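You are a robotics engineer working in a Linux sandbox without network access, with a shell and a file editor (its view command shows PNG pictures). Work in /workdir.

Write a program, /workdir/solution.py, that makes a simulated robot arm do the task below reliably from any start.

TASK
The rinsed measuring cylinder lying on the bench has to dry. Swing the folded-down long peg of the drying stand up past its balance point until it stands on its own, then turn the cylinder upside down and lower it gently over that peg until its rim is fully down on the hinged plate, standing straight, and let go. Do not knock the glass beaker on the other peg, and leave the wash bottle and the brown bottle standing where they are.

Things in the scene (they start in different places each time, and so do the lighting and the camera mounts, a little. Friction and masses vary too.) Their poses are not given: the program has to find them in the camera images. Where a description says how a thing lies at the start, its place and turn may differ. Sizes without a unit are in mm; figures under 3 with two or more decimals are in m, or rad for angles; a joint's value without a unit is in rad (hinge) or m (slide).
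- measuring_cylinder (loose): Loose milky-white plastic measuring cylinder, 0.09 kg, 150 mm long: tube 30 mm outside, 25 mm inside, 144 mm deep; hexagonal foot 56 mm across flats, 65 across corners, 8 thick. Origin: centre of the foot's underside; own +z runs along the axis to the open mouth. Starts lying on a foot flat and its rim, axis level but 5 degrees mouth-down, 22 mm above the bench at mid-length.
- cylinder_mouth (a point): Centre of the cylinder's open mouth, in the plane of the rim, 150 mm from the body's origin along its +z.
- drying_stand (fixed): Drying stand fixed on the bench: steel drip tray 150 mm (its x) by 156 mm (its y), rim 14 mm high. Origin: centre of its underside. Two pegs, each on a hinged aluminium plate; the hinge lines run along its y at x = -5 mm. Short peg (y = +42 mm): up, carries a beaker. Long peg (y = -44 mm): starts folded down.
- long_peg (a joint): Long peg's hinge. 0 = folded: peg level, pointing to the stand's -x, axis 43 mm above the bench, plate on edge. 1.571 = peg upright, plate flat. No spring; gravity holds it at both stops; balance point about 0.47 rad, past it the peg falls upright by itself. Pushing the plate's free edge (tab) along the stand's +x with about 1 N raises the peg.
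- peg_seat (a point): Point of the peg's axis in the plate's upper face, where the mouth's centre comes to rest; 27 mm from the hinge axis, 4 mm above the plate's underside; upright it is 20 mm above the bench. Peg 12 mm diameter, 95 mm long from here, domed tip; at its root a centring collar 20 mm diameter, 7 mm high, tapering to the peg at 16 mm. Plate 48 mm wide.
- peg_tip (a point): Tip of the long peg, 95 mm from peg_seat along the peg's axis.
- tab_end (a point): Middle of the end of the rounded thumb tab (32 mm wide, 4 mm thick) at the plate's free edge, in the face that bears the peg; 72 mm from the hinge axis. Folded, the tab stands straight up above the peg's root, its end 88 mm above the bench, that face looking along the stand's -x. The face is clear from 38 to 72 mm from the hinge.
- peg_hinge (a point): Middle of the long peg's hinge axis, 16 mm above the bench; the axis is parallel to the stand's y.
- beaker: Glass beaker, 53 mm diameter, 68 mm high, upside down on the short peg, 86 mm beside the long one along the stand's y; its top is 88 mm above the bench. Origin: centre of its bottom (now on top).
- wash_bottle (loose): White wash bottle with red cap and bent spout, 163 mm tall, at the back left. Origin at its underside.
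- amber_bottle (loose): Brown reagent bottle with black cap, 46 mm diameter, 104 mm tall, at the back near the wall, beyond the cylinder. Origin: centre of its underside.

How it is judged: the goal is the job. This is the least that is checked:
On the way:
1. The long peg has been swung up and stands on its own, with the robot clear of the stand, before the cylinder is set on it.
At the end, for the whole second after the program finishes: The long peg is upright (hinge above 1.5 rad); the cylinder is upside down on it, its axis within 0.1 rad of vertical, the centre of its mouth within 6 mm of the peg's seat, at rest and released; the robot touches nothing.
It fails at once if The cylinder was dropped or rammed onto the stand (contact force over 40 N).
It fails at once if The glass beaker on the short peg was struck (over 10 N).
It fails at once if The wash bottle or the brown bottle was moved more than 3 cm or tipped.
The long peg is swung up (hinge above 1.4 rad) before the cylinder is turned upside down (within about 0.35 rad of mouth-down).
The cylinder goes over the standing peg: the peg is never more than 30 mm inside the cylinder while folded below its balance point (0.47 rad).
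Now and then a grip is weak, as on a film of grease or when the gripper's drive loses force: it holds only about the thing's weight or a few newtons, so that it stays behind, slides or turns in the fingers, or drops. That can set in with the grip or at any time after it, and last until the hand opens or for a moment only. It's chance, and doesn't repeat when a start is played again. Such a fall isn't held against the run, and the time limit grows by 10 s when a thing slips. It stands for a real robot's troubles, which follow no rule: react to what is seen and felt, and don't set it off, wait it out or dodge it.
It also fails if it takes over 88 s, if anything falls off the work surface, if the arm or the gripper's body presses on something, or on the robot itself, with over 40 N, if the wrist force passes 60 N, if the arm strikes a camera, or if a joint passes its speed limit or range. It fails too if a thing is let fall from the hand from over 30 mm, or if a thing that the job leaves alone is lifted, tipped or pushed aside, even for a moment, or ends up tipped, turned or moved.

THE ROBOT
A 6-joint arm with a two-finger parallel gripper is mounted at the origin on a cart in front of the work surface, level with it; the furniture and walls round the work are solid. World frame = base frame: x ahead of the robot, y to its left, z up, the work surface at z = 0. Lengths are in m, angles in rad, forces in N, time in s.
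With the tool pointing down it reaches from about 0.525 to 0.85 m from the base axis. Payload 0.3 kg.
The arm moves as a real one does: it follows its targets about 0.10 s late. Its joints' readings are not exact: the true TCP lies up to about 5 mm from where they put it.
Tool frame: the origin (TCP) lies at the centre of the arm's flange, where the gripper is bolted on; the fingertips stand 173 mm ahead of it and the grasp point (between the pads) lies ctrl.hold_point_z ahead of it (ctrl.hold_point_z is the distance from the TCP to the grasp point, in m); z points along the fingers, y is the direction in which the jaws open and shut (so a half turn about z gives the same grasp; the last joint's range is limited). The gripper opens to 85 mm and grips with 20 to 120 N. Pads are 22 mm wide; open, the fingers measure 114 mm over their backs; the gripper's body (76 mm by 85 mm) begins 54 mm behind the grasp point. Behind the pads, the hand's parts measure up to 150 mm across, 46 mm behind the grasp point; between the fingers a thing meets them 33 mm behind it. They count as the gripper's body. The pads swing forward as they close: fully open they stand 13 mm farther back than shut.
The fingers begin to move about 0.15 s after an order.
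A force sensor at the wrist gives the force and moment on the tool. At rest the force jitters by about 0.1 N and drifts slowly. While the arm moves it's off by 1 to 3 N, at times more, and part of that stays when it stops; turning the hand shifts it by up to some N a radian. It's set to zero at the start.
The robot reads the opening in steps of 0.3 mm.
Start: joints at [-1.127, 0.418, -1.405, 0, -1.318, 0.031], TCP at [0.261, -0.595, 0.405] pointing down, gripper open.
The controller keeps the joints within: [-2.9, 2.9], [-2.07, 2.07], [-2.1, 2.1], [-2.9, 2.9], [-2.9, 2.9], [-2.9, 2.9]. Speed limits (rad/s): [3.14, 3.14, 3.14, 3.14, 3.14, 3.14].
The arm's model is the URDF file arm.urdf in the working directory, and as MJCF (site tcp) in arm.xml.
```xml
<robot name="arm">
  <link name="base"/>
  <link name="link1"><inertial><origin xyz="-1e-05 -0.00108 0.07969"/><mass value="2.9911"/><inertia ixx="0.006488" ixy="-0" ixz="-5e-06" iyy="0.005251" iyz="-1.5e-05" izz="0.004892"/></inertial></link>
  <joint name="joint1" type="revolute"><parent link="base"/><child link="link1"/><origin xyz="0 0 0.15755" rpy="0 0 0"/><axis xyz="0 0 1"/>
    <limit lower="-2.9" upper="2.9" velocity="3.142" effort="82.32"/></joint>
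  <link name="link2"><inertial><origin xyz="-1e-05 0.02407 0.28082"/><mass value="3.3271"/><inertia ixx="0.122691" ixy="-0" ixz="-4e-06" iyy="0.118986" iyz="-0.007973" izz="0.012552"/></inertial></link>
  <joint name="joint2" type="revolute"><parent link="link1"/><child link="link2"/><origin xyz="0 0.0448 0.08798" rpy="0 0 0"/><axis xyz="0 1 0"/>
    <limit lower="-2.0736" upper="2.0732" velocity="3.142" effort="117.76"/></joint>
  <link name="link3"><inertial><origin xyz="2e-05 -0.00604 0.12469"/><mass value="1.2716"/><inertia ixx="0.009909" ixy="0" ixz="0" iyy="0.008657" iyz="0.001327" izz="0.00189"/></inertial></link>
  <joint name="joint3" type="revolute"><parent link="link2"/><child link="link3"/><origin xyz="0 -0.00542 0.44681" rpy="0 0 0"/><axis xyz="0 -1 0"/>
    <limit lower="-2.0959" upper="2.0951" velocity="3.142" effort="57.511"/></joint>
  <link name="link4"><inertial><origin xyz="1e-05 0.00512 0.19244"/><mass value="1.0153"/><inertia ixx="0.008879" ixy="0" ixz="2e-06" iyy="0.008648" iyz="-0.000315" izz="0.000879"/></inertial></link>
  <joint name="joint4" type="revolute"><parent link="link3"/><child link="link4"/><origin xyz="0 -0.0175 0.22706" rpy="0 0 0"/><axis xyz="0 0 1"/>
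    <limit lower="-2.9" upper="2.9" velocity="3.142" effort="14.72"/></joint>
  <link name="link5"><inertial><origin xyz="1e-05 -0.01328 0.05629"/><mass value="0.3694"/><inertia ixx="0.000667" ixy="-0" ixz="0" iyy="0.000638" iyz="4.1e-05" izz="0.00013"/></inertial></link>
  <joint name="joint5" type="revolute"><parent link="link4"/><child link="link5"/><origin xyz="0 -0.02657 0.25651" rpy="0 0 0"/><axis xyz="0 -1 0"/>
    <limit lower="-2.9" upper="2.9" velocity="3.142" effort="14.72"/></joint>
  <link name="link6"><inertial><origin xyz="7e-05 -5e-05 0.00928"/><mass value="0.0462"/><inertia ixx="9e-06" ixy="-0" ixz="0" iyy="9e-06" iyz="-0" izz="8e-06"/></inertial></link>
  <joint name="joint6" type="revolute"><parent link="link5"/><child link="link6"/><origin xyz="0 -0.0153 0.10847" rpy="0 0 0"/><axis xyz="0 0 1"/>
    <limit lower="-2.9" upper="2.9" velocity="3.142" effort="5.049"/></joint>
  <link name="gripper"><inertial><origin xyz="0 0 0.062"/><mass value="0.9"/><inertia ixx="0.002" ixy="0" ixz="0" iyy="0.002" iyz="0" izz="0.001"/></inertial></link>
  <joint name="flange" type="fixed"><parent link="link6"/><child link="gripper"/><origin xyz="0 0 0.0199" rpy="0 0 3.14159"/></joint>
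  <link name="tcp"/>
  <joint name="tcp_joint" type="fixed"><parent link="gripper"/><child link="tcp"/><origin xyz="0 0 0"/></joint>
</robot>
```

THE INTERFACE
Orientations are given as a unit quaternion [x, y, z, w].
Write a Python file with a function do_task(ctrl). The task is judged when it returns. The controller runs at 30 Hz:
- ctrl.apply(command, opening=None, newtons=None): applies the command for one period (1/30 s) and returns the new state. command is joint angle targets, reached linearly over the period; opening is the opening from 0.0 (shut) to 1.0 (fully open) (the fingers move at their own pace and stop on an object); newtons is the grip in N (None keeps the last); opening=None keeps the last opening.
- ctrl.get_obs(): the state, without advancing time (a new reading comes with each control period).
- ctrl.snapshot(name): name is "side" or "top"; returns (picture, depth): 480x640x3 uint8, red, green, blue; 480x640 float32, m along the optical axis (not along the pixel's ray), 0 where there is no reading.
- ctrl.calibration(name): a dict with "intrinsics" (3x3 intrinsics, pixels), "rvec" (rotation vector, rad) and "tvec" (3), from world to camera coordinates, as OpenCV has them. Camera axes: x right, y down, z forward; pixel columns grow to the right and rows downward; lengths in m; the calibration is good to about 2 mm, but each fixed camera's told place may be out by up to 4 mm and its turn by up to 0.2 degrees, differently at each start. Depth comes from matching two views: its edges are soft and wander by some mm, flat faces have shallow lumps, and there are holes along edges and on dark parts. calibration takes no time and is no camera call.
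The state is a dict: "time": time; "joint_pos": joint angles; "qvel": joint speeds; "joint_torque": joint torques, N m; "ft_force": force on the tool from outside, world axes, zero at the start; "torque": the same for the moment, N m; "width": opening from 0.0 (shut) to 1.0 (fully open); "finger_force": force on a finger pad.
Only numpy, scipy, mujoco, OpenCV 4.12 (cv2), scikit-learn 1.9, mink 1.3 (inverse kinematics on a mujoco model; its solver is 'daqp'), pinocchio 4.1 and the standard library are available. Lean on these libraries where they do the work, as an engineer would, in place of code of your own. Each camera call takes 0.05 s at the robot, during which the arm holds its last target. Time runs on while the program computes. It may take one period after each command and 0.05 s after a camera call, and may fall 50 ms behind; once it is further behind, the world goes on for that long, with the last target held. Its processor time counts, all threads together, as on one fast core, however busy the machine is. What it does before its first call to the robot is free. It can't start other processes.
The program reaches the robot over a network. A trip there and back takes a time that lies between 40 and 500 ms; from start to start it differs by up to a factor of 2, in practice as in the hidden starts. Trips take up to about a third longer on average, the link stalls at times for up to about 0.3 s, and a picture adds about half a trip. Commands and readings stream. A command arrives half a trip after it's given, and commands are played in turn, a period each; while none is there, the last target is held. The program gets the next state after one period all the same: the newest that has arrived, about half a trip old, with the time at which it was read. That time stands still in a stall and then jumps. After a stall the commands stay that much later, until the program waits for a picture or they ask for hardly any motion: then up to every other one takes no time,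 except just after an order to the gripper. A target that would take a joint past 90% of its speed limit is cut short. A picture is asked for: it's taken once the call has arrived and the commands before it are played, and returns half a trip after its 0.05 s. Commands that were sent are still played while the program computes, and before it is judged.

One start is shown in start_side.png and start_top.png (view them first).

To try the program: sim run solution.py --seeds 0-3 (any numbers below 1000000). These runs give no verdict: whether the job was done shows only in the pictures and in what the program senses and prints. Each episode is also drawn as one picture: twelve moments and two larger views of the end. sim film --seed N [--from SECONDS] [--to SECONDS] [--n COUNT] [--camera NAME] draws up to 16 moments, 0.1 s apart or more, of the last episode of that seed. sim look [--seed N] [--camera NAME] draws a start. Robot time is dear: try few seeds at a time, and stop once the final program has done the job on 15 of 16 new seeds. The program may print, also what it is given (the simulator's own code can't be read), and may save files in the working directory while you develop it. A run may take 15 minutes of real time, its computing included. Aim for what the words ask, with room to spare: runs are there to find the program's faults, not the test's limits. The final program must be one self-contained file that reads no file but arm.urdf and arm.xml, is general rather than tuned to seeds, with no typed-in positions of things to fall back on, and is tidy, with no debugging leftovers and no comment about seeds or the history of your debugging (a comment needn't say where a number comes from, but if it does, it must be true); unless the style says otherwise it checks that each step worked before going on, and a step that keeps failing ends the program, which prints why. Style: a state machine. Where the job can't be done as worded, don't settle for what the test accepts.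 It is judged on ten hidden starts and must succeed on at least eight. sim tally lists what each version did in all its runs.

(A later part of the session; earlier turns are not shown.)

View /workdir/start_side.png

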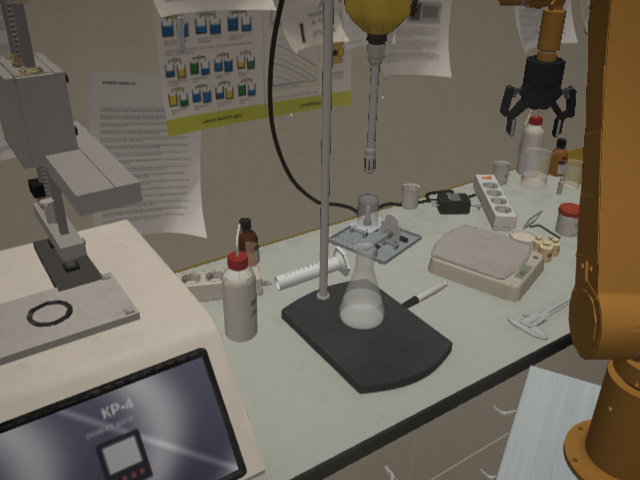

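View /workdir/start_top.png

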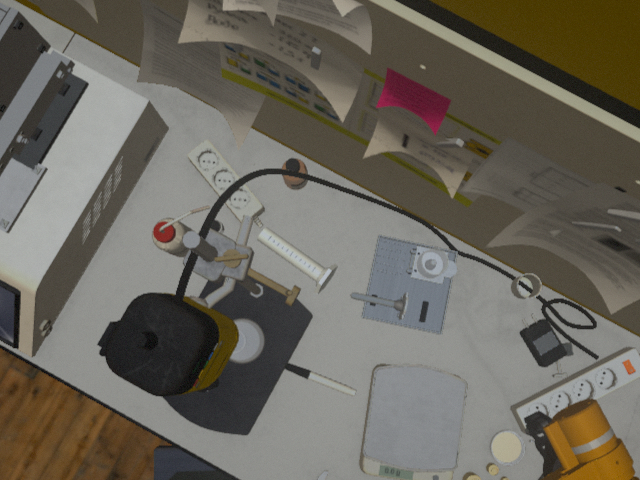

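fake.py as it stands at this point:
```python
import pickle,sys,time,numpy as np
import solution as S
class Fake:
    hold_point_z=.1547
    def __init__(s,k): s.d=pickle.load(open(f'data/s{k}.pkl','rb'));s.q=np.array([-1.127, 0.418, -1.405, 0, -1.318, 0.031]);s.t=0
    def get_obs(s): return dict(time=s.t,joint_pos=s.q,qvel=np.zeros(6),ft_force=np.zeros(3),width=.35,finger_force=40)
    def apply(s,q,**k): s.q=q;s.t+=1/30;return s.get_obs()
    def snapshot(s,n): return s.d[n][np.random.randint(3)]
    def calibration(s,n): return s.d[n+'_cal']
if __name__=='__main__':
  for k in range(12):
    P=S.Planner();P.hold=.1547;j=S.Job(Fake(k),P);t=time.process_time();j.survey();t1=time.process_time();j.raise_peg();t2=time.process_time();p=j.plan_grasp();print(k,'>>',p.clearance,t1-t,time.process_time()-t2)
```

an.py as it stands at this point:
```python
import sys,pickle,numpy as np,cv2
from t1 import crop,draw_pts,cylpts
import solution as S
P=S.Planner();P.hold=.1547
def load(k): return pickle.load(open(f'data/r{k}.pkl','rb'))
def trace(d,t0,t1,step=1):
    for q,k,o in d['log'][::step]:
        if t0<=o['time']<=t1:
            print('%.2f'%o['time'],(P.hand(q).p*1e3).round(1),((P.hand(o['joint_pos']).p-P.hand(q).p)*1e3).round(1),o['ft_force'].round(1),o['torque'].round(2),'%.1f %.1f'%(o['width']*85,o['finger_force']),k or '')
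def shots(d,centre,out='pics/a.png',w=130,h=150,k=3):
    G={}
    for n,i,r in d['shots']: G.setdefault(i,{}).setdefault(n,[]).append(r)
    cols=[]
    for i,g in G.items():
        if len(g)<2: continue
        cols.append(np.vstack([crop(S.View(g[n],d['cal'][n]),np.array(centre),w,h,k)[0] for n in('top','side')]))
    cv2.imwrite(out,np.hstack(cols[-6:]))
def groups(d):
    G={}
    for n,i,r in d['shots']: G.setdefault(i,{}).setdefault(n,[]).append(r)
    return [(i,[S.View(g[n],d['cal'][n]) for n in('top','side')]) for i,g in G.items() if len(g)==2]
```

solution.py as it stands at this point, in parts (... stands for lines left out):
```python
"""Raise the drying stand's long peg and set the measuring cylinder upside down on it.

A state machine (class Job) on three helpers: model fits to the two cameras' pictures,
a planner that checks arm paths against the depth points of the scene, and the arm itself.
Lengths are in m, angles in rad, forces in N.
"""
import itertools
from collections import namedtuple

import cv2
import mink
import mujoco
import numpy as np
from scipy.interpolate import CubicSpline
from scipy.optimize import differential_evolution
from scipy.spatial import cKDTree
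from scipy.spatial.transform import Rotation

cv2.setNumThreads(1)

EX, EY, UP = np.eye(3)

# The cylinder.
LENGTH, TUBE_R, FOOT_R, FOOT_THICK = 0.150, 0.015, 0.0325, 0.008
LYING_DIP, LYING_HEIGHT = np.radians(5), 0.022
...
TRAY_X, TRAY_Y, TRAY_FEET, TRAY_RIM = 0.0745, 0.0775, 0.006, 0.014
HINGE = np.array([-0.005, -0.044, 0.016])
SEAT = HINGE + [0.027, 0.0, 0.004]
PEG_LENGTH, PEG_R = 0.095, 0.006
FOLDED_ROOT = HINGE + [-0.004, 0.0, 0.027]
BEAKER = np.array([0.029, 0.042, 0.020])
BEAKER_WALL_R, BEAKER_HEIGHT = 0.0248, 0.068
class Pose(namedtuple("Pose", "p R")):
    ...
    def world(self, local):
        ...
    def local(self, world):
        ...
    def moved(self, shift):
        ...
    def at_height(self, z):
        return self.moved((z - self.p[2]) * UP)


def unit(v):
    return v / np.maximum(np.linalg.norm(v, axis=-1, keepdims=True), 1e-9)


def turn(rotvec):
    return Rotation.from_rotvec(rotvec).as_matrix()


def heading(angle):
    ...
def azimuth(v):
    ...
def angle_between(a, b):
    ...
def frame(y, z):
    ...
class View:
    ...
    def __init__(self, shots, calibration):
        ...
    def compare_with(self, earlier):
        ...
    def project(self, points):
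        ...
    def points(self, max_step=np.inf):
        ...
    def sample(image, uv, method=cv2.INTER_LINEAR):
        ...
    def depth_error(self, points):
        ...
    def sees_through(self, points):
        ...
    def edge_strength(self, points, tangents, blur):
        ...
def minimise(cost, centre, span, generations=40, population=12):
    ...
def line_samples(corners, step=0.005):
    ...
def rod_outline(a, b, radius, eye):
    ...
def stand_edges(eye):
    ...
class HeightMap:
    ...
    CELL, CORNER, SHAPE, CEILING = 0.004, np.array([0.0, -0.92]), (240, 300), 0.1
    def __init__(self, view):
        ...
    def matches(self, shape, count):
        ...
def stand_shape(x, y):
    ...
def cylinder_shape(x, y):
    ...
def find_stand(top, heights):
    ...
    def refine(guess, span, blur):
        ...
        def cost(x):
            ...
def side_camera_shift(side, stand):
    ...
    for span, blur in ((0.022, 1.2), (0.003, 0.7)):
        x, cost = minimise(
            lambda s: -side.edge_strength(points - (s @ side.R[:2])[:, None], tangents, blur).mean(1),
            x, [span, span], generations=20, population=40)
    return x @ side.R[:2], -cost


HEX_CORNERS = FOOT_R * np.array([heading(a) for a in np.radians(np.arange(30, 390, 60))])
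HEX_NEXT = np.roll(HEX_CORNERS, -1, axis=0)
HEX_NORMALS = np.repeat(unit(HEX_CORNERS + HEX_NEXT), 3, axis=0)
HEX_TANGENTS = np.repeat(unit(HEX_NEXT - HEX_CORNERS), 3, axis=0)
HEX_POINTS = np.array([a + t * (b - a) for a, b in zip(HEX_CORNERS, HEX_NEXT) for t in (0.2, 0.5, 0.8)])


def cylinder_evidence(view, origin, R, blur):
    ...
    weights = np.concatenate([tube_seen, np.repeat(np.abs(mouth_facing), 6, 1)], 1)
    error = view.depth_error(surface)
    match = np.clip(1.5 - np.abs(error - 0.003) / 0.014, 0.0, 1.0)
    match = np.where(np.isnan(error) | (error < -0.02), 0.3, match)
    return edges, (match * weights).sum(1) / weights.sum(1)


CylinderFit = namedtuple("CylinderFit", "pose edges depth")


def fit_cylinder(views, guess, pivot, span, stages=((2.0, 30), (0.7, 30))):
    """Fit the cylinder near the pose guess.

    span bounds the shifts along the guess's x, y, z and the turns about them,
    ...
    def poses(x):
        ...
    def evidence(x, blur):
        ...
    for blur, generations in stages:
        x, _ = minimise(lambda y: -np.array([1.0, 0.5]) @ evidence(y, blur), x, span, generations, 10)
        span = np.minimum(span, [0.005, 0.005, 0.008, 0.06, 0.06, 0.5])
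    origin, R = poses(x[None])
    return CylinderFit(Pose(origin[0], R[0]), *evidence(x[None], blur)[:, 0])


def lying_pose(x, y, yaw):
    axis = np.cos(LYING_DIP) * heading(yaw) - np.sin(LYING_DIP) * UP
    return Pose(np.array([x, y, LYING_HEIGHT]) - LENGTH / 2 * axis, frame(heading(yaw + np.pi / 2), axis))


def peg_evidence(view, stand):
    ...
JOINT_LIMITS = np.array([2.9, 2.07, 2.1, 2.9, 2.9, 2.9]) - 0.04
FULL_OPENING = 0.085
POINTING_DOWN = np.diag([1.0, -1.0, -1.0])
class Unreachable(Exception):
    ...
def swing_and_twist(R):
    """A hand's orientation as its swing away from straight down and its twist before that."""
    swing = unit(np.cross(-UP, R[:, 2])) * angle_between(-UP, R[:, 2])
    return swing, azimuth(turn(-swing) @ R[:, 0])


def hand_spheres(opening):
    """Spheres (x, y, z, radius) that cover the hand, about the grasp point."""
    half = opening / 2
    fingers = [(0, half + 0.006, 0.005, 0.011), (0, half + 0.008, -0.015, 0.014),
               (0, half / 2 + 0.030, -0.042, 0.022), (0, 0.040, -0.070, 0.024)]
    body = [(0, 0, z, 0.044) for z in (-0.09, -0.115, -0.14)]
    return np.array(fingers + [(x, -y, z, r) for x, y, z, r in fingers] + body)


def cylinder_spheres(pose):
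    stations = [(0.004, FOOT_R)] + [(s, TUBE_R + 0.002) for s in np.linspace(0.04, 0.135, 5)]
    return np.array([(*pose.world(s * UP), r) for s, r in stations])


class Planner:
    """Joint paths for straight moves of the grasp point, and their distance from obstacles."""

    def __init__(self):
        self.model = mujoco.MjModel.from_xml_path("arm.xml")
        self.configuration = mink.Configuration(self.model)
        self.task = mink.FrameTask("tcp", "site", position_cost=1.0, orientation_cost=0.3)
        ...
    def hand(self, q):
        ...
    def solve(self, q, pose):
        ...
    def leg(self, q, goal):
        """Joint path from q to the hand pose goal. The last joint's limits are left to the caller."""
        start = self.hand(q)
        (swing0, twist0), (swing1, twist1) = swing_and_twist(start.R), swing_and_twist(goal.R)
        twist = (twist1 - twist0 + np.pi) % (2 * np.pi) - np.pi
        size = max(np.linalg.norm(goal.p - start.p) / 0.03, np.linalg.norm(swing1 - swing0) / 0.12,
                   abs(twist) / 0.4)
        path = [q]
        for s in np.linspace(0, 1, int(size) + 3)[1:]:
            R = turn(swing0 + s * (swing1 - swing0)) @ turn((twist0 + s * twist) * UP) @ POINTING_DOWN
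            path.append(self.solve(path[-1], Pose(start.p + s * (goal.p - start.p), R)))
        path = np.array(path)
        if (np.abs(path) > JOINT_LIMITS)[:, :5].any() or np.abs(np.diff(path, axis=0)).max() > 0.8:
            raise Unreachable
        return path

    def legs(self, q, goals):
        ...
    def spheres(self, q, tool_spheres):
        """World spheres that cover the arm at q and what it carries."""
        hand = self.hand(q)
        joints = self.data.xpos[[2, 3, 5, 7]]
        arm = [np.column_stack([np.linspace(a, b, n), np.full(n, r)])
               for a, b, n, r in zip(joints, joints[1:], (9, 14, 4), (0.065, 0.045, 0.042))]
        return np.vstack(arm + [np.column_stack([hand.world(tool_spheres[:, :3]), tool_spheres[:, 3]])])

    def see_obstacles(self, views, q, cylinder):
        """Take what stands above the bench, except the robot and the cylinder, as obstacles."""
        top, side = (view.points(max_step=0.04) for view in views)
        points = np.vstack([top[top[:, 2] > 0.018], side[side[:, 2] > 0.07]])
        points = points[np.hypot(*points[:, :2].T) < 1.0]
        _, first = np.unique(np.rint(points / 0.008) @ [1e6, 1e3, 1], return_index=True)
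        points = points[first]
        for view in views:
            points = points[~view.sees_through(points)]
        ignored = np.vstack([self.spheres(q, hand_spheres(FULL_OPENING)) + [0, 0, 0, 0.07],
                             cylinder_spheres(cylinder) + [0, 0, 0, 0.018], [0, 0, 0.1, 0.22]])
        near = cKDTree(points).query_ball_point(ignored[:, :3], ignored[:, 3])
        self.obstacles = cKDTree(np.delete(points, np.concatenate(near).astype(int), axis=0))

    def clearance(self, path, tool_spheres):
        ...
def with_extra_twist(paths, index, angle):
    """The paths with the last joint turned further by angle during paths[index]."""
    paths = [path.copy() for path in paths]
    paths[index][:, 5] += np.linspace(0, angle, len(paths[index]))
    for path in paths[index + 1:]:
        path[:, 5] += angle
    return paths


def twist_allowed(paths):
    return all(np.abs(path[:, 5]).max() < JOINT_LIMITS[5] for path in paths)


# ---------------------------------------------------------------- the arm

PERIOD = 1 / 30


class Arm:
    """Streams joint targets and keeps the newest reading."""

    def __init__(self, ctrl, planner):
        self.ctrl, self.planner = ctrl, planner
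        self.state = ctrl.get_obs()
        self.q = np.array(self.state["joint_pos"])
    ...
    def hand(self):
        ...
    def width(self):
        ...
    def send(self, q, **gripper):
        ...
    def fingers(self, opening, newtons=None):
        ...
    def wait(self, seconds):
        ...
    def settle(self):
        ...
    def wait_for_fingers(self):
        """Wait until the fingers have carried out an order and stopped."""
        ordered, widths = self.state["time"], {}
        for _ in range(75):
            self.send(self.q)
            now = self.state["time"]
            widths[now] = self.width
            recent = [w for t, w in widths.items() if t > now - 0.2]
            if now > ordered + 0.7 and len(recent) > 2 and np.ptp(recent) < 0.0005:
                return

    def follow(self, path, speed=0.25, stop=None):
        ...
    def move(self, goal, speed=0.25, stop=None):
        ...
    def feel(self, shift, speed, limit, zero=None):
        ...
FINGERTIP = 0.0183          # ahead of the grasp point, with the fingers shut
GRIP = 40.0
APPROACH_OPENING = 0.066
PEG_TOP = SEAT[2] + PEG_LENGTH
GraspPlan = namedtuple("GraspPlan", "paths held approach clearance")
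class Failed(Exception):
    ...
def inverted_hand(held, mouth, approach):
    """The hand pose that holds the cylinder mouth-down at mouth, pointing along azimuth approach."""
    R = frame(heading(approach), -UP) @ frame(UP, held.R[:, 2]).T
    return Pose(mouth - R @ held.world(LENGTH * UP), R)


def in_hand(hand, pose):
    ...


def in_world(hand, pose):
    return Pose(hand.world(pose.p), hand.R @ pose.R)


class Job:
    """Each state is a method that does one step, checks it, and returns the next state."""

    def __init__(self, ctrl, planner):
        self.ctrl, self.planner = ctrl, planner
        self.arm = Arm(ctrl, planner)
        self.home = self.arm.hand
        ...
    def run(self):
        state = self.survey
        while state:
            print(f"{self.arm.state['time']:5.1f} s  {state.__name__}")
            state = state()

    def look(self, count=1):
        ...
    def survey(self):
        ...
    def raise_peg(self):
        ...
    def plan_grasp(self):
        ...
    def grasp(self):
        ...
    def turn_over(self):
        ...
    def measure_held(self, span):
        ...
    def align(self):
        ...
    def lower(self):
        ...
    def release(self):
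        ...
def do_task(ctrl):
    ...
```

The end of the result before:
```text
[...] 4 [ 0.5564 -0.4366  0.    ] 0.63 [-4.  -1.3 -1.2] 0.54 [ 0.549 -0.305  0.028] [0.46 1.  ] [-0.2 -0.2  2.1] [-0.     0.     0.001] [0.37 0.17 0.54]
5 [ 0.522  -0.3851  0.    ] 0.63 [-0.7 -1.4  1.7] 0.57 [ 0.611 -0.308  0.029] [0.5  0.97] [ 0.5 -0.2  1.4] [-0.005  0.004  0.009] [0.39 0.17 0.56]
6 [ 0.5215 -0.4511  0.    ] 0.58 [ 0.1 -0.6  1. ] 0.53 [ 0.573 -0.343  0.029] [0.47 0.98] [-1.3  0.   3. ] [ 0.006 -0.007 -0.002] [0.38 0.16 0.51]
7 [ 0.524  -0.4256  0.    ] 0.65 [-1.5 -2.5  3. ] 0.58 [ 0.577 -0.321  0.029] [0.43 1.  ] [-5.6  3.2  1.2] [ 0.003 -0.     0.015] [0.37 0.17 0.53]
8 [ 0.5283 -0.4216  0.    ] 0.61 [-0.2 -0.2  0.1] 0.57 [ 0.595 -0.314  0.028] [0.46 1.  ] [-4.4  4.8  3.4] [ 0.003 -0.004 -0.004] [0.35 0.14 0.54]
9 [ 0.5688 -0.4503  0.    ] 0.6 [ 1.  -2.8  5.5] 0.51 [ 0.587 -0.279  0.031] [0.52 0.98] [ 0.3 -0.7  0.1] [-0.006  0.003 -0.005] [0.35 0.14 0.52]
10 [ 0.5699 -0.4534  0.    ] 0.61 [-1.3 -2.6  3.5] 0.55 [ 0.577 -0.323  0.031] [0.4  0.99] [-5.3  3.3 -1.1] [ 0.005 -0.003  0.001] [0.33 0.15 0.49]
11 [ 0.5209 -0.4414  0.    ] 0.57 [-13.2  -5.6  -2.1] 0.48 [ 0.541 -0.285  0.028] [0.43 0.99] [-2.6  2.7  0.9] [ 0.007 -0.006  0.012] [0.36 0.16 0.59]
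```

```bash
cd /workdir; python - <<'E'
s=open('part1.py').read()
s=s.replace("from collections import namedtuple","from collections import Counter, namedtuple")
s=s.replace("from scipy.spatial.transform import Rotation\n","from scipy.spatial.transform import Rotation\nfrom sklearn.cluster import DBSCAN\n")
s=s.replace("""        return self.moved((z - self.p[2]) * UP)
""","""        return self.moved((z - self.p[2]) * UP)

    def seen_from(self, other):
        return Pose(other.local(self.p), other.R.T @ self.R)

    def carried_by(self, other):
        return Pose(other.world(self.p), other.R @ self.R)

    @property
    def z(self):
        return self.R[:, 2]
""")
a=s.index("CylinderFit = ");b=s.index("def lying_pose")
s=s[:a]+'''class CylinderFit(namedtuple("CylinderFit", "pose edges depth")):
    """A pose of the cylinder (origin at the foot, z to the mouth) and the evidence for it."""

    @property
    def score(self):
        return self.edges + DEPTH_WEIGHT * self.depth

    @property
    def sound(self):
        return self.edges > 0.3 and self.depth > 0.6

    @property
    def mouth(self):
        return self.pose.world(LENGTH * UP)


def fit_cylinder(views, guess, pivot, span):
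    """Fit the cylinder near the pose guess, from coarse to fine.

    span bounds the shifts along the guess's x, y, z and the turns about them,
    which are made about the point of the axis that lies pivot from the foot.
    """
    centre = guess.world(pivot * UP)

    def poses(x):
        R = guess.R @ Rotation.from_euler("YXZ", x[:, [4, 3, 5]]).as_matrix()
        return centre + x[:, :3] @ guess.R.T - pivot * R[:, :, 2], R

    def evidence(x, blur):
        return np.mean([cylinder_evidence(v, *poses(x), blur) for v in views], axis=0)

    x, span = np.zeros(6), np.maximum(span, 1e-5)
    for blur, limits in ((2.0, np.inf), (1.2, [0.008, 0.008, 0.012, 0.1, 0.1, 0.53]),
                         (0.7, [0.003, 0.003, 0.005, 0.03, 0.03, 0.15])):
        x, _ = minimise(lambda y: -np.array([1.0, DEPTH_WEIGHT]) @ evidence(y, blur),
                        x, np.minimum(span, limits), generations=28, population=10)
    origin, R = poses(x[None])
    return CylinderFit(Pose(origin[0], R[0]), *evidence(x[None], 0.7)[:, 0])


'''+s[b:]
s=s.replace("""HEX_CORNERS = FOOT_R""","""DEPTH_WEIGHT = 0.5
HEX_CORNERS = FOOT_R""")
s+='''

def guesses_from_points(points):
    """Poses that the cylinder may have, if it is the largest cluster of these points seen from above."""
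    labels = DBSCAN(eps=0.008, min_samples=6).fit_predict(points) if len(points) else np.array([-1])
    if labels.max() < 0:
        return []
    cluster = points[labels == np.bincount(labels[labels >= 0]).argmax()]
    centre = cluster.mean(0)
    axis = np.linalg.svd(cluster - centre, full_matrices=False)[2][0]
    along = (cluster - centre) @ axis
    guesses = []
    if abs(axis[2]) < 0.9:
        middle = centre + (along.min() + along.max()) / 2 * axis - 0.008 * UP
        guesses += [Pose(middle - LENGTH / 2 * a, frame(np.cross(UP, a), a)) for a in (axis, -axis)]
    top = cluster[cluster[:, 2] > cluster[:, 2].max() - 0.03].mean(0)
    if top[2] > 0.1:
        middle = np.array([top[0], top[1], LENGTH / 2])
        guesses += [Pose(middle - LENGTH / 2 * a, frame(EY, a)) for a in (UP, -UP)]
    return guesses


def peg_stands(views, stand):
    """Whether the views show the long peg's outline upright rather than folded."""
    margin = 0.0
    for view, (sign, root, direction) in itertools.product(views, ((1, SEAT, UP), (-1, FOLDED_ROOT, -EX))):
        ends = stand.world([root + 0.02 * direction, root + 0.09 * direction])
        points, tangents = (np.vstack(a) for a in zip(*rod_outline(*ends, PEG_R, view.eye)))
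        margin += sign * view.edge_strength(points[None], tangents[None], 0.7).mean() / len(views)
    return margin > 0.05
'''
open('part1.py','w').write(s)
E
cat > part2.py <<'E'


# ---------------------------------------------------------------- planning

JOINT_LIMITS = np.array([2.9, 2.07, 2.1, 2.9, 2.9, 2.9]) - 0.04
FULL_OPENING = 0.085
POINTING_DOWN = np.diag([1.0, -1.0, -1.0])
AMPLE, SCANT = 0.012, -0.004    # clearances between the generous spheres and the blurred scene


class Unreachable(Exception):
    pass


def swing_and_twist(R):
    """A hand's orientation as its swing away from straight down and its twist before that."""
    swing = unit(np.cross(-UP, R[:, 2])) * angle_between(-UP, R[:, 2])
    return swing, azimuth(turn(-swing) @ R[:, 0])


def hand_spheres(opening):
    """Spheres (x, y, z, radius) that cover the hand, about the grasp point."""
    half = opening / 2
    fingers = [(0, half + 0.006, 0.005, 0.011), (0, half + 0.008, -0.015, 0.014),
               (0, half / 2 + 0.030, -0.042, 0.022), (0, 0.040, -0.070, 0.024)]
    body = [(0, 0, z, 0.044) for z in (-0.09, -0.115, -0.14)]
    return np.array(fingers + [(x, -y, z, r) for x, y, z, r in fingers] + body)


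def cylinder_spheres(pose):
    stations = [(0.004, FOOT_R)] + [(s, TUBE_R + 0.002) for s in np.linspace(0.03, 0.138, 7)]
    return np.array([(*pose.world(s * UP), r) for s, r in stations])


def loaded_spheres(held):
    return np.vstack([hand_spheres(2 * TUBE_R), cylinder_spheres(held)])


def outside(points, spheres):
    """The points that lie in none of the spheres."""
    inside = cKDTree(points).query_ball_point(spheres[:, :3], spheres[:, 3])
    return np.delete(points, np.concatenate(inside).astype(int), axis=0)


def twisted(paths, index, angle):
    """The paths with the last joint turned further by angle during paths[index]."""
    paths = [path.copy() for path in paths]
    paths[index][:, 5] += np.linspace(0, angle, len(paths[index]))
    for path in paths[index + 1:]:
        path[:, 5] += angle
    return paths


def twist_allowed(paths):
    return all(np.abs(path[:, 5]).max() < JOINT_LIMITS[5] for path in paths)


def roomiest(options, least=SCANT):
    """From (clearance, plan) pairs in order of preference: the first with ample room, else the
    one with the most, or None if even that has less than least."""
    room, best = least - 0.003, None
    for clearance, plan in options:
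        if clearance > room + 0.003:
            room, best = clearance, plan
        if room >= AMPLE:
            break
    return best


class Planner:
    """Joint paths for straight moves of the grasp point, and their distance from obstacles."""

    def __init__(self, hold_point_z):
        self.hold = hold_point_z
        self.model = mujoco.MjModel.from_xml_path("arm.xml")
        self.data = mujoco.MjData(self.model)
        self.configuration = mink.Configuration(self.model)
        self.task = mink.FrameTask("tcp", "site", position_cost=1.0, orientation_cost=0.3)
        self.obstacles = None

    def hand(self, q):
        """The pose of the grasp point."""
        self.data.qpos[:] = q
        mujoco.mj_kinematics(self.model, self.data)
        R = self.data.site_xmat[0].reshape(3, 3).copy()
        return Pose(self.data.site_xpos[0] + self.hold * R[:, 2], R)

    def solve(self, q, pose):
        self.configuration.update(q)
        self.task.set_target(mink.SE3.from_rotation_and_translation(
            mink.SO3.from_matrix(pose.R), pose.world(-self.hold * UP)))
        for _ in range(12):
            step = mink.solve_ik(self.configuration, [self.task], 1.0, "daqp", damping=1e-6, limits=[])
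            self.configuration.integrate_inplace(step, 1.0)
            if np.abs(step).max() < 2e-3:
                return self.configuration.q
        raise Unreachable

    def leg(self, q, goal):
        """Joint path from q to the hand pose goal. The last joint's limits are left to the caller."""
        start = self.hand(q)
        (swing0, twist0), (swing1, twist1) = swing_and_twist(start.R), swing_and_twist(goal.R)
        twist = (twist1 - twist0 + np.pi) % (2 * np.pi) - np.pi
        size = max(np.linalg.norm(goal.p - start.p) / 0.025, np.linalg.norm(swing1 - swing0) / 0.1,
                   abs(twist) / 0.25)
        path = [q]
        for s in np.linspace(0, 1, int(size) + 3)[1:]:
            R = turn(swing0 + s * (swing1 - swing0)) @ turn((twist0 + s * twist) * UP) @ POINTING_DOWN
            path.append(self.solve(path[-1], Pose(start.p + s * (goal.p - start.p), R)))
            if (np.abs(path[-1]) > JOINT_LIMITS)[:5].any() or np.abs(path[-1] - path[-2]).max() > 0.7:
                raise Unreachable
        return np.array(path)

    def routes(self, q, goals, half_turn=None, whole_turn=None):
        """The ways through the goals, one path per goal, that keep the joints in range.

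        The hand may make extra half turns in the leg half_turn and whole ones in the leg whole_turn.
        """
        paths = []
        try:
            for goal in goals:
                paths.append(self.leg(paths[-1][-1] if paths else q, goal))
        except Unreachable:
            return []
        options = [paths]
        for index, angles in ((half_turn, (0, 1, -1, 2, -2)), (whole_turn, (0, 2, -2))):
            if index is not None:
                options = [twisted(option, index, a * np.pi) for option in options for a in angles]
        return sorted(filter(twist_allowed, options),
                      key=lambda option: sum(abs(path[-1, 5] - path[0, 5]) for path in option))

    def spheres(self, q, tool_spheres):
        """World spheres that cover the arm at q and what it carries."""
        hand = self.hand(q)
        joints = self.data.xpos[[2, 3, 5, 7]]
        arm = [np.column_stack([np.linspace(a, b, n), np.full(n, r)])
               for a, b, n, r in zip(joints, joints[1:], (9, 14, 4), (0.065, 0.045, 0.042))]
        return np.vstack(arm + [np.column_stack([hand.world(tool_spheres[:, :3]), tool_spheres[:, 3]])])

    def without_robot(self, points, q):
        robot = self.spheres(q, hand_spheres(FULL_OPENING)) + [0, 0, 0, 0.07]
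        points = outside(points, np.vstack([robot, [0, 0, 0.1, 0.22]]))
        return points[np.hypot(*points[:, :2].T) < 1.0]

    def see_obstacles(self, views, q, cylinder):
        """Take what stands above the bench, except the robot and the cylinder, as obstacles."""
        top, side = (view.points(max_step=0.04) for view in views)
        points = np.vstack([top[top[:, 2] > 0.018], side[side[:, 2] > 0.07]])
        points = points[np.unique(np.rint(points / 0.008) @ [1e6, 1e3, 1], return_index=True)[1]]
        for view in views:
            points = points[~view.sees_through(points)]
        points = outside(points, cylinder_spheres(cylinder) + [0, 0, 0, 0.018])
        self.obstacles = cKDTree(self.without_robot(points, q))

    def set_peg_upright(self, stand):
        points = stand.local(self.obstacles.data)
        folded = (np.abs(points - [-0.05, HINGE[1], 0.06]) < [0.065, 0.032, 0.04]).all(1)
        peg = SEAT + np.linspace(0, PEG_LENGTH, 30)[:, None] * UP
        plate = SEAT + [(x, y, 0.0) for x in np.linspace(-0.027, 0.04, 10) for y in np.linspace(-0.022, 0.022, 7)]
        self.obstacles = cKDTree(stand.world(np.vstack([points[~folded], peg, plate])))

    def room(self, spheres):
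        """The least gap between these world spheres and the obstacles, lone stray points apart."""
        distance = self.obstacles.query(spheres[:, :3], k=[2], distance_upper_bound=0.1)[0][:, 0]
        return min(np.min(distance - spheres[:, 3]), 0.03)

    def clearance(self, paths, tool_spheres):
        return self.room(np.vstack([self.spheres(q, tool_spheres) for path in paths for q in path[1:]]))


# ---------------------------------------------------------------- the arm

PERIOD = 1 / 30
JOINT_PACE = np.array([0.7, 0.7, 0.8, 1.0, 1.0, 1.2])    # mean speeds in free moves, rad/s


class Arm:
    """Streams joint targets and keeps the newest reading."""

    def __init__(self, ctrl, planner):
        self.ctrl, self.planner = ctrl, planner
        self.state = ctrl.get_obs()
        self.q = np.array(self.state["joint_pos"])

    @property
    def hand(self):
        return self.planner.hand(self.q)

    @property
    def width(self):
        return self.state["width"] * FULL_OPENING

    def holds_tube(self):
        return abs(self.width - 2 * TUBE_R) < 0.008

    def send(self, q, **gripper):
        self.q = np.array(q)
        self.state = self.ctrl.apply(self.q, **gripper)

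    def fingers(self, opening, newtons=None):
        self.send(self.q, opening=opening / FULL_OPENING, newtons=newtons)

    def wait_for_fingers(self):
        """Wait until the fingers have carried out an order and stopped."""
        ordered, widths = self.state["time"], {}
        for _ in range(75):
            self.send(self.q)
            now = self.state["time"]
            widths[now] = self.width
            recent = [w for t, w in widths.items() if t > now - 0.2]
            if now > ordered + 0.8 and len(recent) > 2 and np.ptp(recent) < 0.0005:
                return

    def settle(self):
        """Wait until the readings show the arm at rest at its target."""
        for _ in range(30):
            self.send(self.q)
            if (np.abs(self.state["joint_pos"] - self.q).max() < 0.003
                    and np.abs(self.state["qvel"]).max() < 0.025):
                return

    def resting_force(self):
        self.settle()
        forces = []
        for _ in range(5):
            self.send(self.q)
            forces.append(self.state["ft_force"])
        return np.mean(forces, axis=0)

    def follow(self, paths, speed=0.25, carrying=False):
        """Run along joint paths, each with a smooth start and end.

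        If carrying, brake and return False as soon as the fingers lose the tube.
        """
        for path in paths:
            travel = np.linalg.norm(self.planner.hand(path[-1]).p - self.planner.hand(path[0]).p)
            swing = np.abs(np.diff(path, axis=0)).max(0) * (len(path) - 1)
            seconds = max(travel / speed, np.max(swing / JOINT_PACE), 0.1) + 0.3
            spline = CubicSpline(np.linspace(0, 1, len(path)), path)
            t, rate = 0.0, 1.0
            while t < 1.0 and rate > 0.0:
                t = min(t + rate * PERIOD / seconds, 1.0)
                self.send(spline(t * t * (3 - 2 * t)))
                if rate < 1.0 or (carrying and not self.holds_tube()):
                    rate -= PERIOD / 0.25
            if rate < 1.0:
                return False
        return True

    def move(self, goal, speed=0.25, carrying=False):
        routes = self.planner.routes(self.q, [goal])
        if not routes:
            raise Unreachable
        return self.follow(routes[0], speed, carrying)

    def feel(self, shift, speed, press, zero=None, give=False):
        """Move by shift, slowing as the force against the move nears press. True if that stopped it.

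        speed is a function of the distance left; zero is the wrist force without contact.
        With give, the hand also yields to sideways forces. It pauses while the readings stall.
        """
        if zero is None:
            zero = self.resting_force()
        start, length, direction = self.hand, np.linalg.norm(shift), unit(shift)
        force, aside = np.zeros(3), np.zeros(3)
        gone = pace = pressed = 0.0
        stale = 0
        for _ in range(round(15 / PERIOD)):
            against = -force @ direction
            wanted = min(speed(length - gone), np.sqrt(0.3 * (length - gone)) + 0.002)
            wanted = max(wanted * min(1.0 - against / press, 1.0), -0.002)
            pace = min(wanted if stale < 2 else 0.0, pace + 0.2 * PERIOD)
            gone = min(gone + pace * PERIOD, length)
            if give and stale < 2:
                sideways = force + against * direction
                rate = np.clip(0.003 * (np.linalg.norm(sideways) - 0.7), 0.0, 0.004)
                aside += unit(sideways) * rate * PERIOD
                aside = unit(aside) * min(np.linalg.norm(aside), 0.008)
            before = self.state["time"]
            self.send(self.planner.solve(self.q, start.moved(gone * direction + aside)))
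            stale = stale + 1 if self.state["time"] == before else 0
            force += 0.5 * (self.state["ft_force"] - zero - force)
            pressed = pressed + PERIOD if against > 0.7 * press else max(pressed - PERIOD, 0.0)
            if np.linalg.norm(force) > press + 10.0:
                reached = (self.planner.hand(self.state["joint_pos"]).p - start.p) @ direction
                self.move(start.moved((min(reached, gone) - 0.002) * direction + aside))
                return True
            if pressed > 0.6:
                return True
            if gone == length:
                return False
        return True


# ---------------------------------------------------------------- the job

FINGERTIP = 0.0183          # ahead of the grasp point, with the fingers shut
GRIP, LIGHT_GRIP = 40.0, 20.0
PAD_OFFSET = 0.006          # the tube is held this far ahead of the grasp point, to clear the bench
HOVER = PEG_LENGTH + 0.06   # of the mouth over the seat: clear of the peg even if the tube has slid
SEATED = 0.0045             # a mouth seen lower than this is past the collar's taper
APPROACH_TURNS = np.radians([65, 80, 50])    # of the fingers at the peg, from straight outwards
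MAX_TRIES = 4

Grasp = namedtuple("Grasp", "hand opening")
PickPlan = namedtuple("PickPlan", "opening reach grasp lift turn_over approach")


class Failed(Exception):
    pass


def inverted_hand(held, mouth, approach):
    """The hand pose that holds the cylinder mouth-down at mouth, pointing along azimuth approach."""
    R = frame(heading(approach), -UP) @ frame(UP, held.z).T
    return Pose(mouth - R @ held.world(LENGTH * UP), R)


def grasps(cylinder, slants, stations):
    """Grasps across the tube, with the fingers slanted towards the mouth, stations from the foot."""
    axis = cylinder.z
    if abs(axis[2]) < 0.8:
        sides = [-UP]
    else:
        sides = [heading(azimuth(cylinder.p) + a) for a in np.radians([65, 90, 40, -65])]
    for opening, station, slant, side in itertools.product((0.066, 0.054), stations, np.radians(slants), sides):
        R = frame(np.cross(axis, side), np.cos(slant) * unit(side - side @ axis * axis) + np.sin(slant) * axis)
        hand = Pose(cylinder.world(station * UP) - PAD_OFFSET * R[:, 2], R)
        if hand.z[2] < -0.3:
            yield Grasp(hand.at_height(max(hand.p[2], FINGERTIP + 0.008)), opening)


class Job:
    """Each state is a method that does one step, checks it, and returns the next state."""

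    def __init__(self, ctrl):
        self.ctrl = ctrl
        self.planner = Planner(ctrl.hold_point_z)
        self.arm = Arm(ctrl, self.planner)
        self.home = self.arm.hand
        self.background = None      # the views at the start
        self.stand = None           # the stand's pose
        self.rest = None            # where the cylinder lay at the start
        self.cylinder = None        # where it was last seen loose
        self.held = None            # its pose in the hand
        self.plan = None
        self.approach = None        # azimuth of the fingers at the peg
        self.free_force = None      # wrist force with the cylinder hanging over the peg

    def run(self):
        state, tries = self.survey, Counter()
        try:
            while state:
                tries[state.__name__] += 1
                if tries[state.__name__] > MAX_TRIES:
                    raise Failed(f"still not done after {MAX_TRIES} tries")
                print(f"{self.arm.state['time']:5.1f} s  {state.__name__}")
                state = state()
        except Unreachable:
            print(f"Stopped in {state.__name__}: the arm cannot reach the pose needed.")
        except Failed as reason:
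            print(f"Stopped in {state.__name__}: {reason}.")

    @staticmethod
    def because(reason, state):
        print(f"         {reason}")
        return state

    # ---- looking

    @property
    def seat(self):
        return self.stand.world(SEAT)

    def look(self, count=1):
        """Top and side views, taken with the arm at rest."""
        self.arm.settle()
        views = [View([self.ctrl.snapshot(name) for _ in range(count)], self.ctrl.calibration(name))
                 for name in ("top", "side")]
        for view, earlier in zip(views, self.background or ()):
            view.eye = earlier.eye
            view.compare_with(earlier)
        return views

    def measure_held(self):
        """Fit the cylinder between the pads, where it may have slid or turned, and update self.held."""
        views, hand = self.look(), self.arm.hand
        guess = Pose(self.held.p, frame(EY, self.held.z * [1, 0, 1])).carried_by(hand)
        pivot = guess.local(hand.p)[2]
        fit = max((fit_cylinder(views, guess, pivot, span) for span in (
            [0.014, 0.014, 0.05, 0, 0.08, 0.53], [0.025, 0.014, 0.05, 0, 1.2, 0.53])), key=lambda f: f.score)
        print('DBG held', (fit.pose.seen_from(hand).p * 1e3).round(1), fit.pose.seen_from(hand).z.round(3), np.round(fit[1:], 2), 'mouth', ((self.stand.local(fit.mouth) - SEAT) * 1e3).round(1), (self.stand.R.T @ fit.pose.z).round(3), round(self.arm.width * 1e3, 1), round(self.arm.state['finger_force'], 1))
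        if fit.sound:
            self.held = fit.pose.seen_from(hand)
        return fit

    def fit_on_peg(self, views):
        """The fit of a cylinder standing on the seat, or None if there is none."""
        guess = Pose(self.seat + LENGTH * UP, frame(EY, -UP))
        fit = fit_cylinder(views, guess, LENGTH, [0.005, 0.005, 0.015, 0.08, 0.08, 0.53])
        print('DBG peg', np.round(fit[1:], 2), 'mouth', ((self.stand.local(fit.mouth) - SEAT) * 1e3).round(1), (self.stand.R.T @ fit.pose.z).round(3))
        return fit if fit.sound else None

    # ---- planning

    def travel(self, goal, opening):
        """Take the empty hand to goal, or to its half-turned twin, by a clear way."""
        hand = self.arm.hand
        back = hand.moved(-0.07 * hand.z)
        detours = ([], [back], [back, back.at_height(0.24)], [hand.at_height(0.24)])
        route = roomiest(((self.planner.clearance(paths, hand_spheres(opening)), paths)
                          for via in detours
                          for paths in self.planner.routes(self.arm.q, via + [goal], half_turn=len(via))),
                         least=-0.015)
        if route is None:
            raise Failed("there is no clear way for the hand")
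        self.arm.follow(route)

    def insertion_goals(self, held, approach):
        """Hand poses over the peg, on the seat, and drawn back from the released cylinder."""
        seated = inverted_hand(held, self.seat, approach)
        return [seated.moved(HOVER * UP), seated, seated.moved(-0.07 * heading(approach))]

    def pick_plans(self, candidates, turn_over):
        """Pairs (clearance, PickPlan); with turn_over, only plans that lead on to the peg."""
        planner = self.planner
        for hand, opening in candidates:
            spheres = hand_spheres(opening)
            if planner.room(np.column_stack([hand.world(spheres[:, :3]), spheres[:, 3]])) < SCANT:
                continue
            lifted = hand.moved(0.085 * UP - 0.09 * hand.z * [1, 1, 0])
            pick = [lifted.moved(-0.035 * hand.z), hand.moved(-0.045 * hand.z), hand, lifted]
            for approach in azimuth(self.seat) + APPROACH_TURNS if turn_over else [None]:
                goals = pick
                if turn_over:
                    insertion = self.insertion_goals(self.cylinder.seen_from(hand), approach)
                    over = Pose(lifted.at_height(max(lifted.p[2], 0.2)).p, insertion[0].R)
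                    goals = pick + [over, over.at_height(insertion[0].p[2])] + insertion
                for paths in planner.routes(self.arm.q, goals, 0, 4 if turn_over else None):
                    clearance = planner.clearance(paths[:4], spheres)
                    if turn_over:
                        held = self.cylinder.seen_from(planner.hand(paths[2][-1]))
                        clearance = min(clearance, planner.clearance(paths[4:7], loaded_spheres(held)),
                                        planner.clearance(paths[7:], hand_spheres(FULL_OPENING)))
                    print('DBG plan', hand.z.round(2), opening, round(clearance, 3), paths[2][-1].round(2))
                    yield clearance, PickPlan(opening, paths[:2], hand, lifted, paths[4:7], approach)

    def choose_approach(self):
        """An azimuth from which the cylinder, as it is now held, can be lowered onto the peg."""
        approaches = [self.approach, *(azimuth(self.seat) + APPROACH_TURNS)]
        return roomiest(((self.planner.clearance(paths, hand_spheres(FULL_OPENING)), approach)
                         for approach in approaches
                         for paths in self.planner.routes(self.arm.q, self.insertion_goals(self.held, approach))),
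                        least=0.002)

    def lay_down_plans(self):
        """Pairs (clearance, paths) that end over the cylinder's first place, the last one going down.

        Where the hand cannot lean far enough to level the cylinder, the bench turns it in the fingers.
        """
        hand, held = self.arm.hand, self.held
        ahead = heading(azimuth(self.rest.z))
        level = np.arcsin(held.z[2]) - LYING_DIP
        place = self.rest.world(np.clip(held.local(np.zeros(3))[2], 0.02, 0.12) * UP)
        for lean in sorted({np.clip(level, -0.5, 0.5), -0.2, 0.0, 0.2, 0.35}, key=lambda a: abs(a - level)):
            z = np.sin(lean) * ahead - np.cos(lean) * UP
            down = Pose(place, frame(np.sign(held.z[0]) * np.cross(z, ahead), z)).at_height(FINGERTIP + 0.006)
            lowest = min(s[2] - s[3] for s in cylinder_spheres(held.carried_by(down)))
            above = down.moved((0.025 - lowest) * UP)
            high = above.moved(0.07 * UP - 0.07 * z * [1, 1, 0])
            over = Pose(high.at_height(max(high.p[2], hand.p[2])).p, hand.R)
            for paths in self.planner.routes(self.arm.q, [over, high, above, down], whole_turn=1):
                yield min(self.planner.clearance(paths[:3], loaded_spheres(held)),
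                          self.planner.clearance(paths[3:], hand_spheres(0.06))), paths

    # ---- states

    def survey(self):
        """Find the stand, the cylinder and everything that is in the way."""
        top, side = self.look(2)
        heights = HeightMap(top)
        self.stand, top_quality = find_stand(top, heights)
        shift, side_quality = side_camera_shift(side, self.stand)
        side.eye = side.eye + shift
        if top_quality < 0.42 or side_quality < 0.33:
            return self.because("the stand was not made out", self.survey)
        fit = max((fit_cylinder([top, side], lying_pose(*place), LENGTH / 2, [0, 0.012, 0.015, 0.2, 0, 0])
                   for place in heights.matches(cylinder_shape, 2)), key=lambda f: f.score)
        print('DBG survey', self.stand.p.round(3), round(top_quality, 2), (shift * 1e3).round(1), round(side_quality, 2), fit.pose.p.round(3), fit.pose.z.round(2), np.round(fit[1:], 2))
        if not fit.sound:
            return self.because("the cylinder was not made out", self.survey)
        self.rest = self.cylinder = fit.pose
        self.background = [top, side]
        self.planner.see_obstacles(self.background, self.arm.q, self.cylinder)
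        return self.raise_peg

    def raise_peg(self):
        """Push the tab over with the shut fingers; the peg follows them down onto its stop."""
        arm, stand = self.arm, self.stand
        before_tab = Pose(stand.world([HINGE[0] - 0.034, HINGE[1], 0.069 + FINGERTIP]), frame(stand.R[:, 1], -UP))
        arm.fingers(0.0, LIGHT_GRIP)
        self.travel(before_tab.moved(0.06 * UP), 0.0)
        blocked = (arm.feel(-0.06 * UP, lambda left: 0.06 if left > 0.03 else 0.04, 8.0)
                   or arm.feel(0.098 * stand.R[:, 0], lambda left: 0.05, 10.0))
        arm.move(arm.hand.at_height(0.19), 0.15)
        if not peg_stands(self.look(), stand):
            return self.because("the fingers were blocked" if blocked else "the peg is not up", self.raise_peg)
        self.planner.set_peg_upright(stand)
        return self.grasp

    def grasp(self):
        """Grip the tube near its centre of mass, the hand leaning so that it can later be inverted."""
        arm = self.arm
        plan = (roomiest(self.pick_plans(grasps(self.cylinder, (25, 15, 5), (0.056, 0.07)), True), least=0.0)
                or roomiest(self.pick_plans(grasps(self.cylinder, (5, 25, -15, -30), (0.07, 0.11)), False)))
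        if plan is None:
            raise Failed("the cylinder lies where the hand cannot get at it")
        self.plan, self.approach = plan, plan.approach
        arm.fingers(plan.opening)
        arm.follow(plan.reach)
        arm.feel(plan.grasp.p - arm.hand.p, lambda left: 0.04 if left > 0.016 else 0.015, 5.0)
        if np.linalg.norm(plan.grasp.p - arm.hand.p) > 0.008:
            return self.because("the fingers met something on the way down", self.find_cylinder)
        arm.fingers(0.0, GRIP)
        arm.wait_for_fingers()
        if not arm.holds_tube():
            return self.because("the fingers did not close on the tube", self.find_cylinder)
        self.held = self.cylinder.seen_from(arm.hand)
        return self.lift

    def lift(self):
        arm, gripped = self.arm, self.held
        if not arm.move(Pose(self.plan.lift.p, arm.hand.R), 0.12, carrying=True):
            return self.because("the cylinder stayed behind", self.find_cylinder)
        self.measure_held()
        if not arm.holds_tube():
            return self.because("the cylinder fell", self.find_cylinder)
        if (angle_between(self.held.z, gripped.z) > 0.15 or np.linalg.norm(self.held.p - gripped.p) > 0.025
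                or arm.state["finger_force"] < GRIP / 4):
            return self.because("the grip is slipping", self.lay_down)
        self.held = gripped
        if not self.plan.turn_over:
            return self.because("it cannot be inverted in this grip", self.lay_down)
        return self.turn_over

    def turn_over(self):
        """Turn the cylinder mouth-down over the free bench, then carry it over the peg."""
        paths = [path.copy() for path in self.plan.turn_over]
        paths[0][0] = self.arm.q
        if not self.arm.follow(paths, 0.2, carrying=True):
            return self.because("the cylinder fell", self.find_cylinder)
        return self.align

    def align(self):
        """Bring the mouth just over the peg's tip, with both seen in the same pictures."""
        arm = self.arm
        target = self.seat + (PEG_LENGTH + 0.012) * UP
        for _ in range(MAX_TRIES + 1):
            fit = self.measure_held()
            if not arm.holds_tube():
                return self.because("the cylinder fell", self.find_cylinder)
            if not fit.sound:
                continue
            tilt = angle_between(fit.pose.z, -UP)
            if np.linalg.norm(fit.mouth - target) < 0.005 and tilt < 0.025:
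                arm.move(arm.hand.moved((target - fit.mouth) * [1, 1, 0]))
                return self.lower
            approach = self.choose_approach() if tilt < 0.7 else None
            if approach is None:
                return self.because("the cylinder has turned too far in the fingers", self.lay_down)
            self.approach = approach
            goal = inverted_hand(self.held, target, approach)
            if tilt > 0.15 or np.linalg.norm((fit.mouth - target)[:2]) > 0.025:
                goal = goal.moved(0.03 * UP)
            arm.move(goal, 0.08, carrying=True)
        return self.because("the cylinder could not be lined up with the peg", self.lay_down)

    def lower(self):
        """Slide the cylinder down the peg until its mouth is just over the collar."""
        arm = self.arm
        self.free_force = arm.resting_force()
        height = self.held.carried_by(arm.hand).world(LENGTH * UP)[2] - self.seat[2]
        blocked = arm.feel((0.024 - height) * UP, lambda left: 0.012 if left > 0.062 else 0.02,
                           5.0, self.free_force, give=True)
        if not arm.holds_tube():
            return self.because("the cylinder fell", self.find_cylinder)
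        if blocked and self.measure_held().mouth[2] > self.seat[2] + 0.03:
            return self.because("the rim caught on the peg", self.back_off)
        return self.set_down

    def set_down(self):
        """Centre the mouth on the collar and lower it until the plate bears it."""
        arm = self.arm
        fit = self.measure_held()
        offset = fit.mouth - self.seat
        if not arm.holds_tube():
            return self.because("the cylinder left the fingers", self.find_cylinder)
        if not fit.sound or np.linalg.norm(offset[:2]) > 0.012:
            return self.because("the cylinder is not on the peg", self.back_off)
        if offset[2] > SEATED:
            rise = max(0.016 - offset[2], 0.0)
            arm.move(arm.hand.moved([-offset[0], -offset[1], rise]), 0.03)
            arm.feel(-(offset[2] + rise + 0.006) * UP, lambda left: 0.008 if left > 0.012 else 0.004,
                     5.0, self.free_force, give=True)
            if self.measure_held().mouth[2] - self.seat[2] > SEATED:
                return self.because("the rim is not yet on the plate", self.set_down)
        return self.release

    def back_off(self):
        """Lift the cylinder clear of the peg for another try."""
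        mouth = self.held.carried_by(self.arm.hand).world(LENGTH * UP)
        self.arm.feel(max(self.seat[2] + HOVER - mouth[2], 0.02) * UP, lambda left: 0.05, 8.0,
                      self.free_force, give=True)
        return self.align

    def release(self):
        arm = self.arm
        arm.fingers(FULL_OPENING)
        arm.wait_for_fingers()
        if arm.width < 0.07:
            return self.because("the fingers did not open", self.release)
        arm.move(arm.hand.moved(-0.07 * heading(self.approach)), 0.08)
        return self.verify

    def verify(self):
        fit = self.fit_on_peg(self.look())
        if fit is None:
            return self.because("the cylinder is not on the peg", self.find_cylinder)
        offset, tilt = np.linalg.norm(fit.mouth - self.seat), angle_between(fit.pose.z, -UP)
        seen = f"its mouth is seen {1000 * offset:.1f} mm from the seat, its axis {tilt:.3f} rad off vertical"
        if offset > 0.007 or tilt > 0.07:
            raise Failed(f"the cylinder is on the peg but not properly seated: {seen}")
        print(f"Done: the cylinder stands on the peg; {seen}.")
        return None

    def lay_down(self):
        """Put the cylinder back where it first lay, to grip it afresh."""
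        arm = self.arm
        paths = roomiest(self.lay_down_plans())
        if paths is None:
            raise Failed("there is no clear way to lay the cylinder down")
        if arm.follow(paths[:3], 0.2, carrying=True):
            arm.fingers(0.0, LIGHT_GRIP)
            arm.feel(self.planner.hand(paths[3][-1]).p - arm.hand.p, lambda left: 0.018, 12.0)
        return self.find_cylinder

    def find_cylinder(self):
        """Open the hand, take it out of sight, and find the cylinder wherever it has come to rest."""
        arm, planner = self.arm, self.planner
        arm.fingers(0.06)
        arm.wait_for_fingers()
        if arm.hand.p[2] < 0.15 or np.linalg.norm((arm.hand.p - self.seat)[:2]) < 0.04:
            arm.move(arm.hand.moved(-0.07 * arm.hand.z), 0.12)
        self.travel(self.home, 0.06)
        views = self.look(2)
        points = views[0].points(max_step=0.04)
        points = planner.without_robot(points[(points[:, 2] > 0.024) & (points[:, 2] < 0.2)], arm.q)
        strange = points[np.isinf(planner.obstacles.query(points, distance_upper_bound=0.011)[0])]
        fits = [fit_cylinder(views, guess, LENGTH / 2, [0.018, 0.018, 0.03, 0.25, 0.25, 0.53])
                for guess in guesses_from_points(strange)]
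        print('DBG find', len(strange), [(f.pose.p.round(3), f.pose.z.round(2), np.round(f[1:], 2)) for f in fits])
        fit = max(fits, key=lambda f: f.score, default=None)
        on_peg = self.fit_on_peg(views)
        if on_peg and (fit is None or on_peg.score > fit.score - 0.05):
            return self.verify
        if fit is None or not fit.sound:
            return self.because("the cylinder was not found", self.find_cylinder)
        self.cylinder = fit.pose
        return self.grasp if peg_stands(views, self.stand) else self.raise_peg


def do_task(ctrl):
    Job(ctrl).run()
E
cat part1.py part2.py > solution.py
cat > t5.py <<'E'
from fake import *
from an import load,groups
for k in range(12):
    j=S.Job(Fake(k));t=time.process_time();j.survey();t1=time.process_time()
    V=j.look();
    m=[]
    for v in V: m.append(S.peg_stands([v],j.stand))
    P=j.planner;st=j.stand
    g=S.Pose(st.world([S.HINGE[0] - 0.034, S.HINGE[1], 0.15]), S.frame(st.R[:, 1], -S.UP))
    print('push',[round(P.clearance(p,S.hand_spheres(0)),3) for p in P.routes(j.arm.q,[g],0)],m)
    S.peg_stands,ps=(lambda *a:True),S.peg_stands
    j.raise_peg();S.peg_stands=ps;t2=time.process_time();j.grasp();print(k,'>>',round(t1-t,2),round(time.process_time()-t2,2))
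E
OMP_NUM_THREADS=1 python t5.py
cat > t6.py <<'E'
from fake import *
from an import load,groups,P
rng=np.random.default_rng(0)
for k in map(int,sys.argv[1:]):
    d=load(k);G=groups(d);top,side=G[0][1];st,_=S.find_stand(top,S.HeightMap(top));sh,_=S.side_camera_shift(side,st);side.eye=side.eye+sh
    for i,V in G[1:]:
        V[1].eye=side.eye;V[0].compare_with(top);V[1].compare_with(side)
    print('peg',S.peg_stands(G[1][1],st),S.peg_stands(G[0][1],st))
    j=S.Job(Fake(0));j.stand=st
    for i,V in G[2:4]:
        j.look=lambda:V;j.arm.q=d['log'][i-1][0];h=j.arm.hand
        for n in range(6):
            b=np.radians(25)+(rng.uniform(-1,1) if n%2 else 0);ax=np.array([-np.cos(b),0,np.sin(b)]);s=.056+rng.uniform(-.04,.04)
            j.held=S.Pose(np.array([0,0,.006])-s*ax,S.frame(S.EY,ax));t=time.time();print(round(b,2),round(s,3),end=' ');j.measure_held()
    print(time.time()-t)
E
OMP_NUM_THREADS=1 python t6.py 0 1
```

```text
Traceback (most recent call last):
  File "/workdir/t5.py", line 2, in <module>
    from an import load,groups
  File "/workdir/an.py", line 4, in <module>
    P=S.Planner();P.hold=.1547
TypeError: Planner.__init__() missing 1 required positional argument: 'hold_point_z'
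Traceback (most recent call last):
  File "/workdir/t6.py", line 2, in <module>
    from an import load,groups,P
  File "/workdir/an.py", line 4, in <module>
    P=S.Planner();P.hold=.1547
TypeError: Planner.__init__() missing 1 required positional argument: 'hold_point_z'
```

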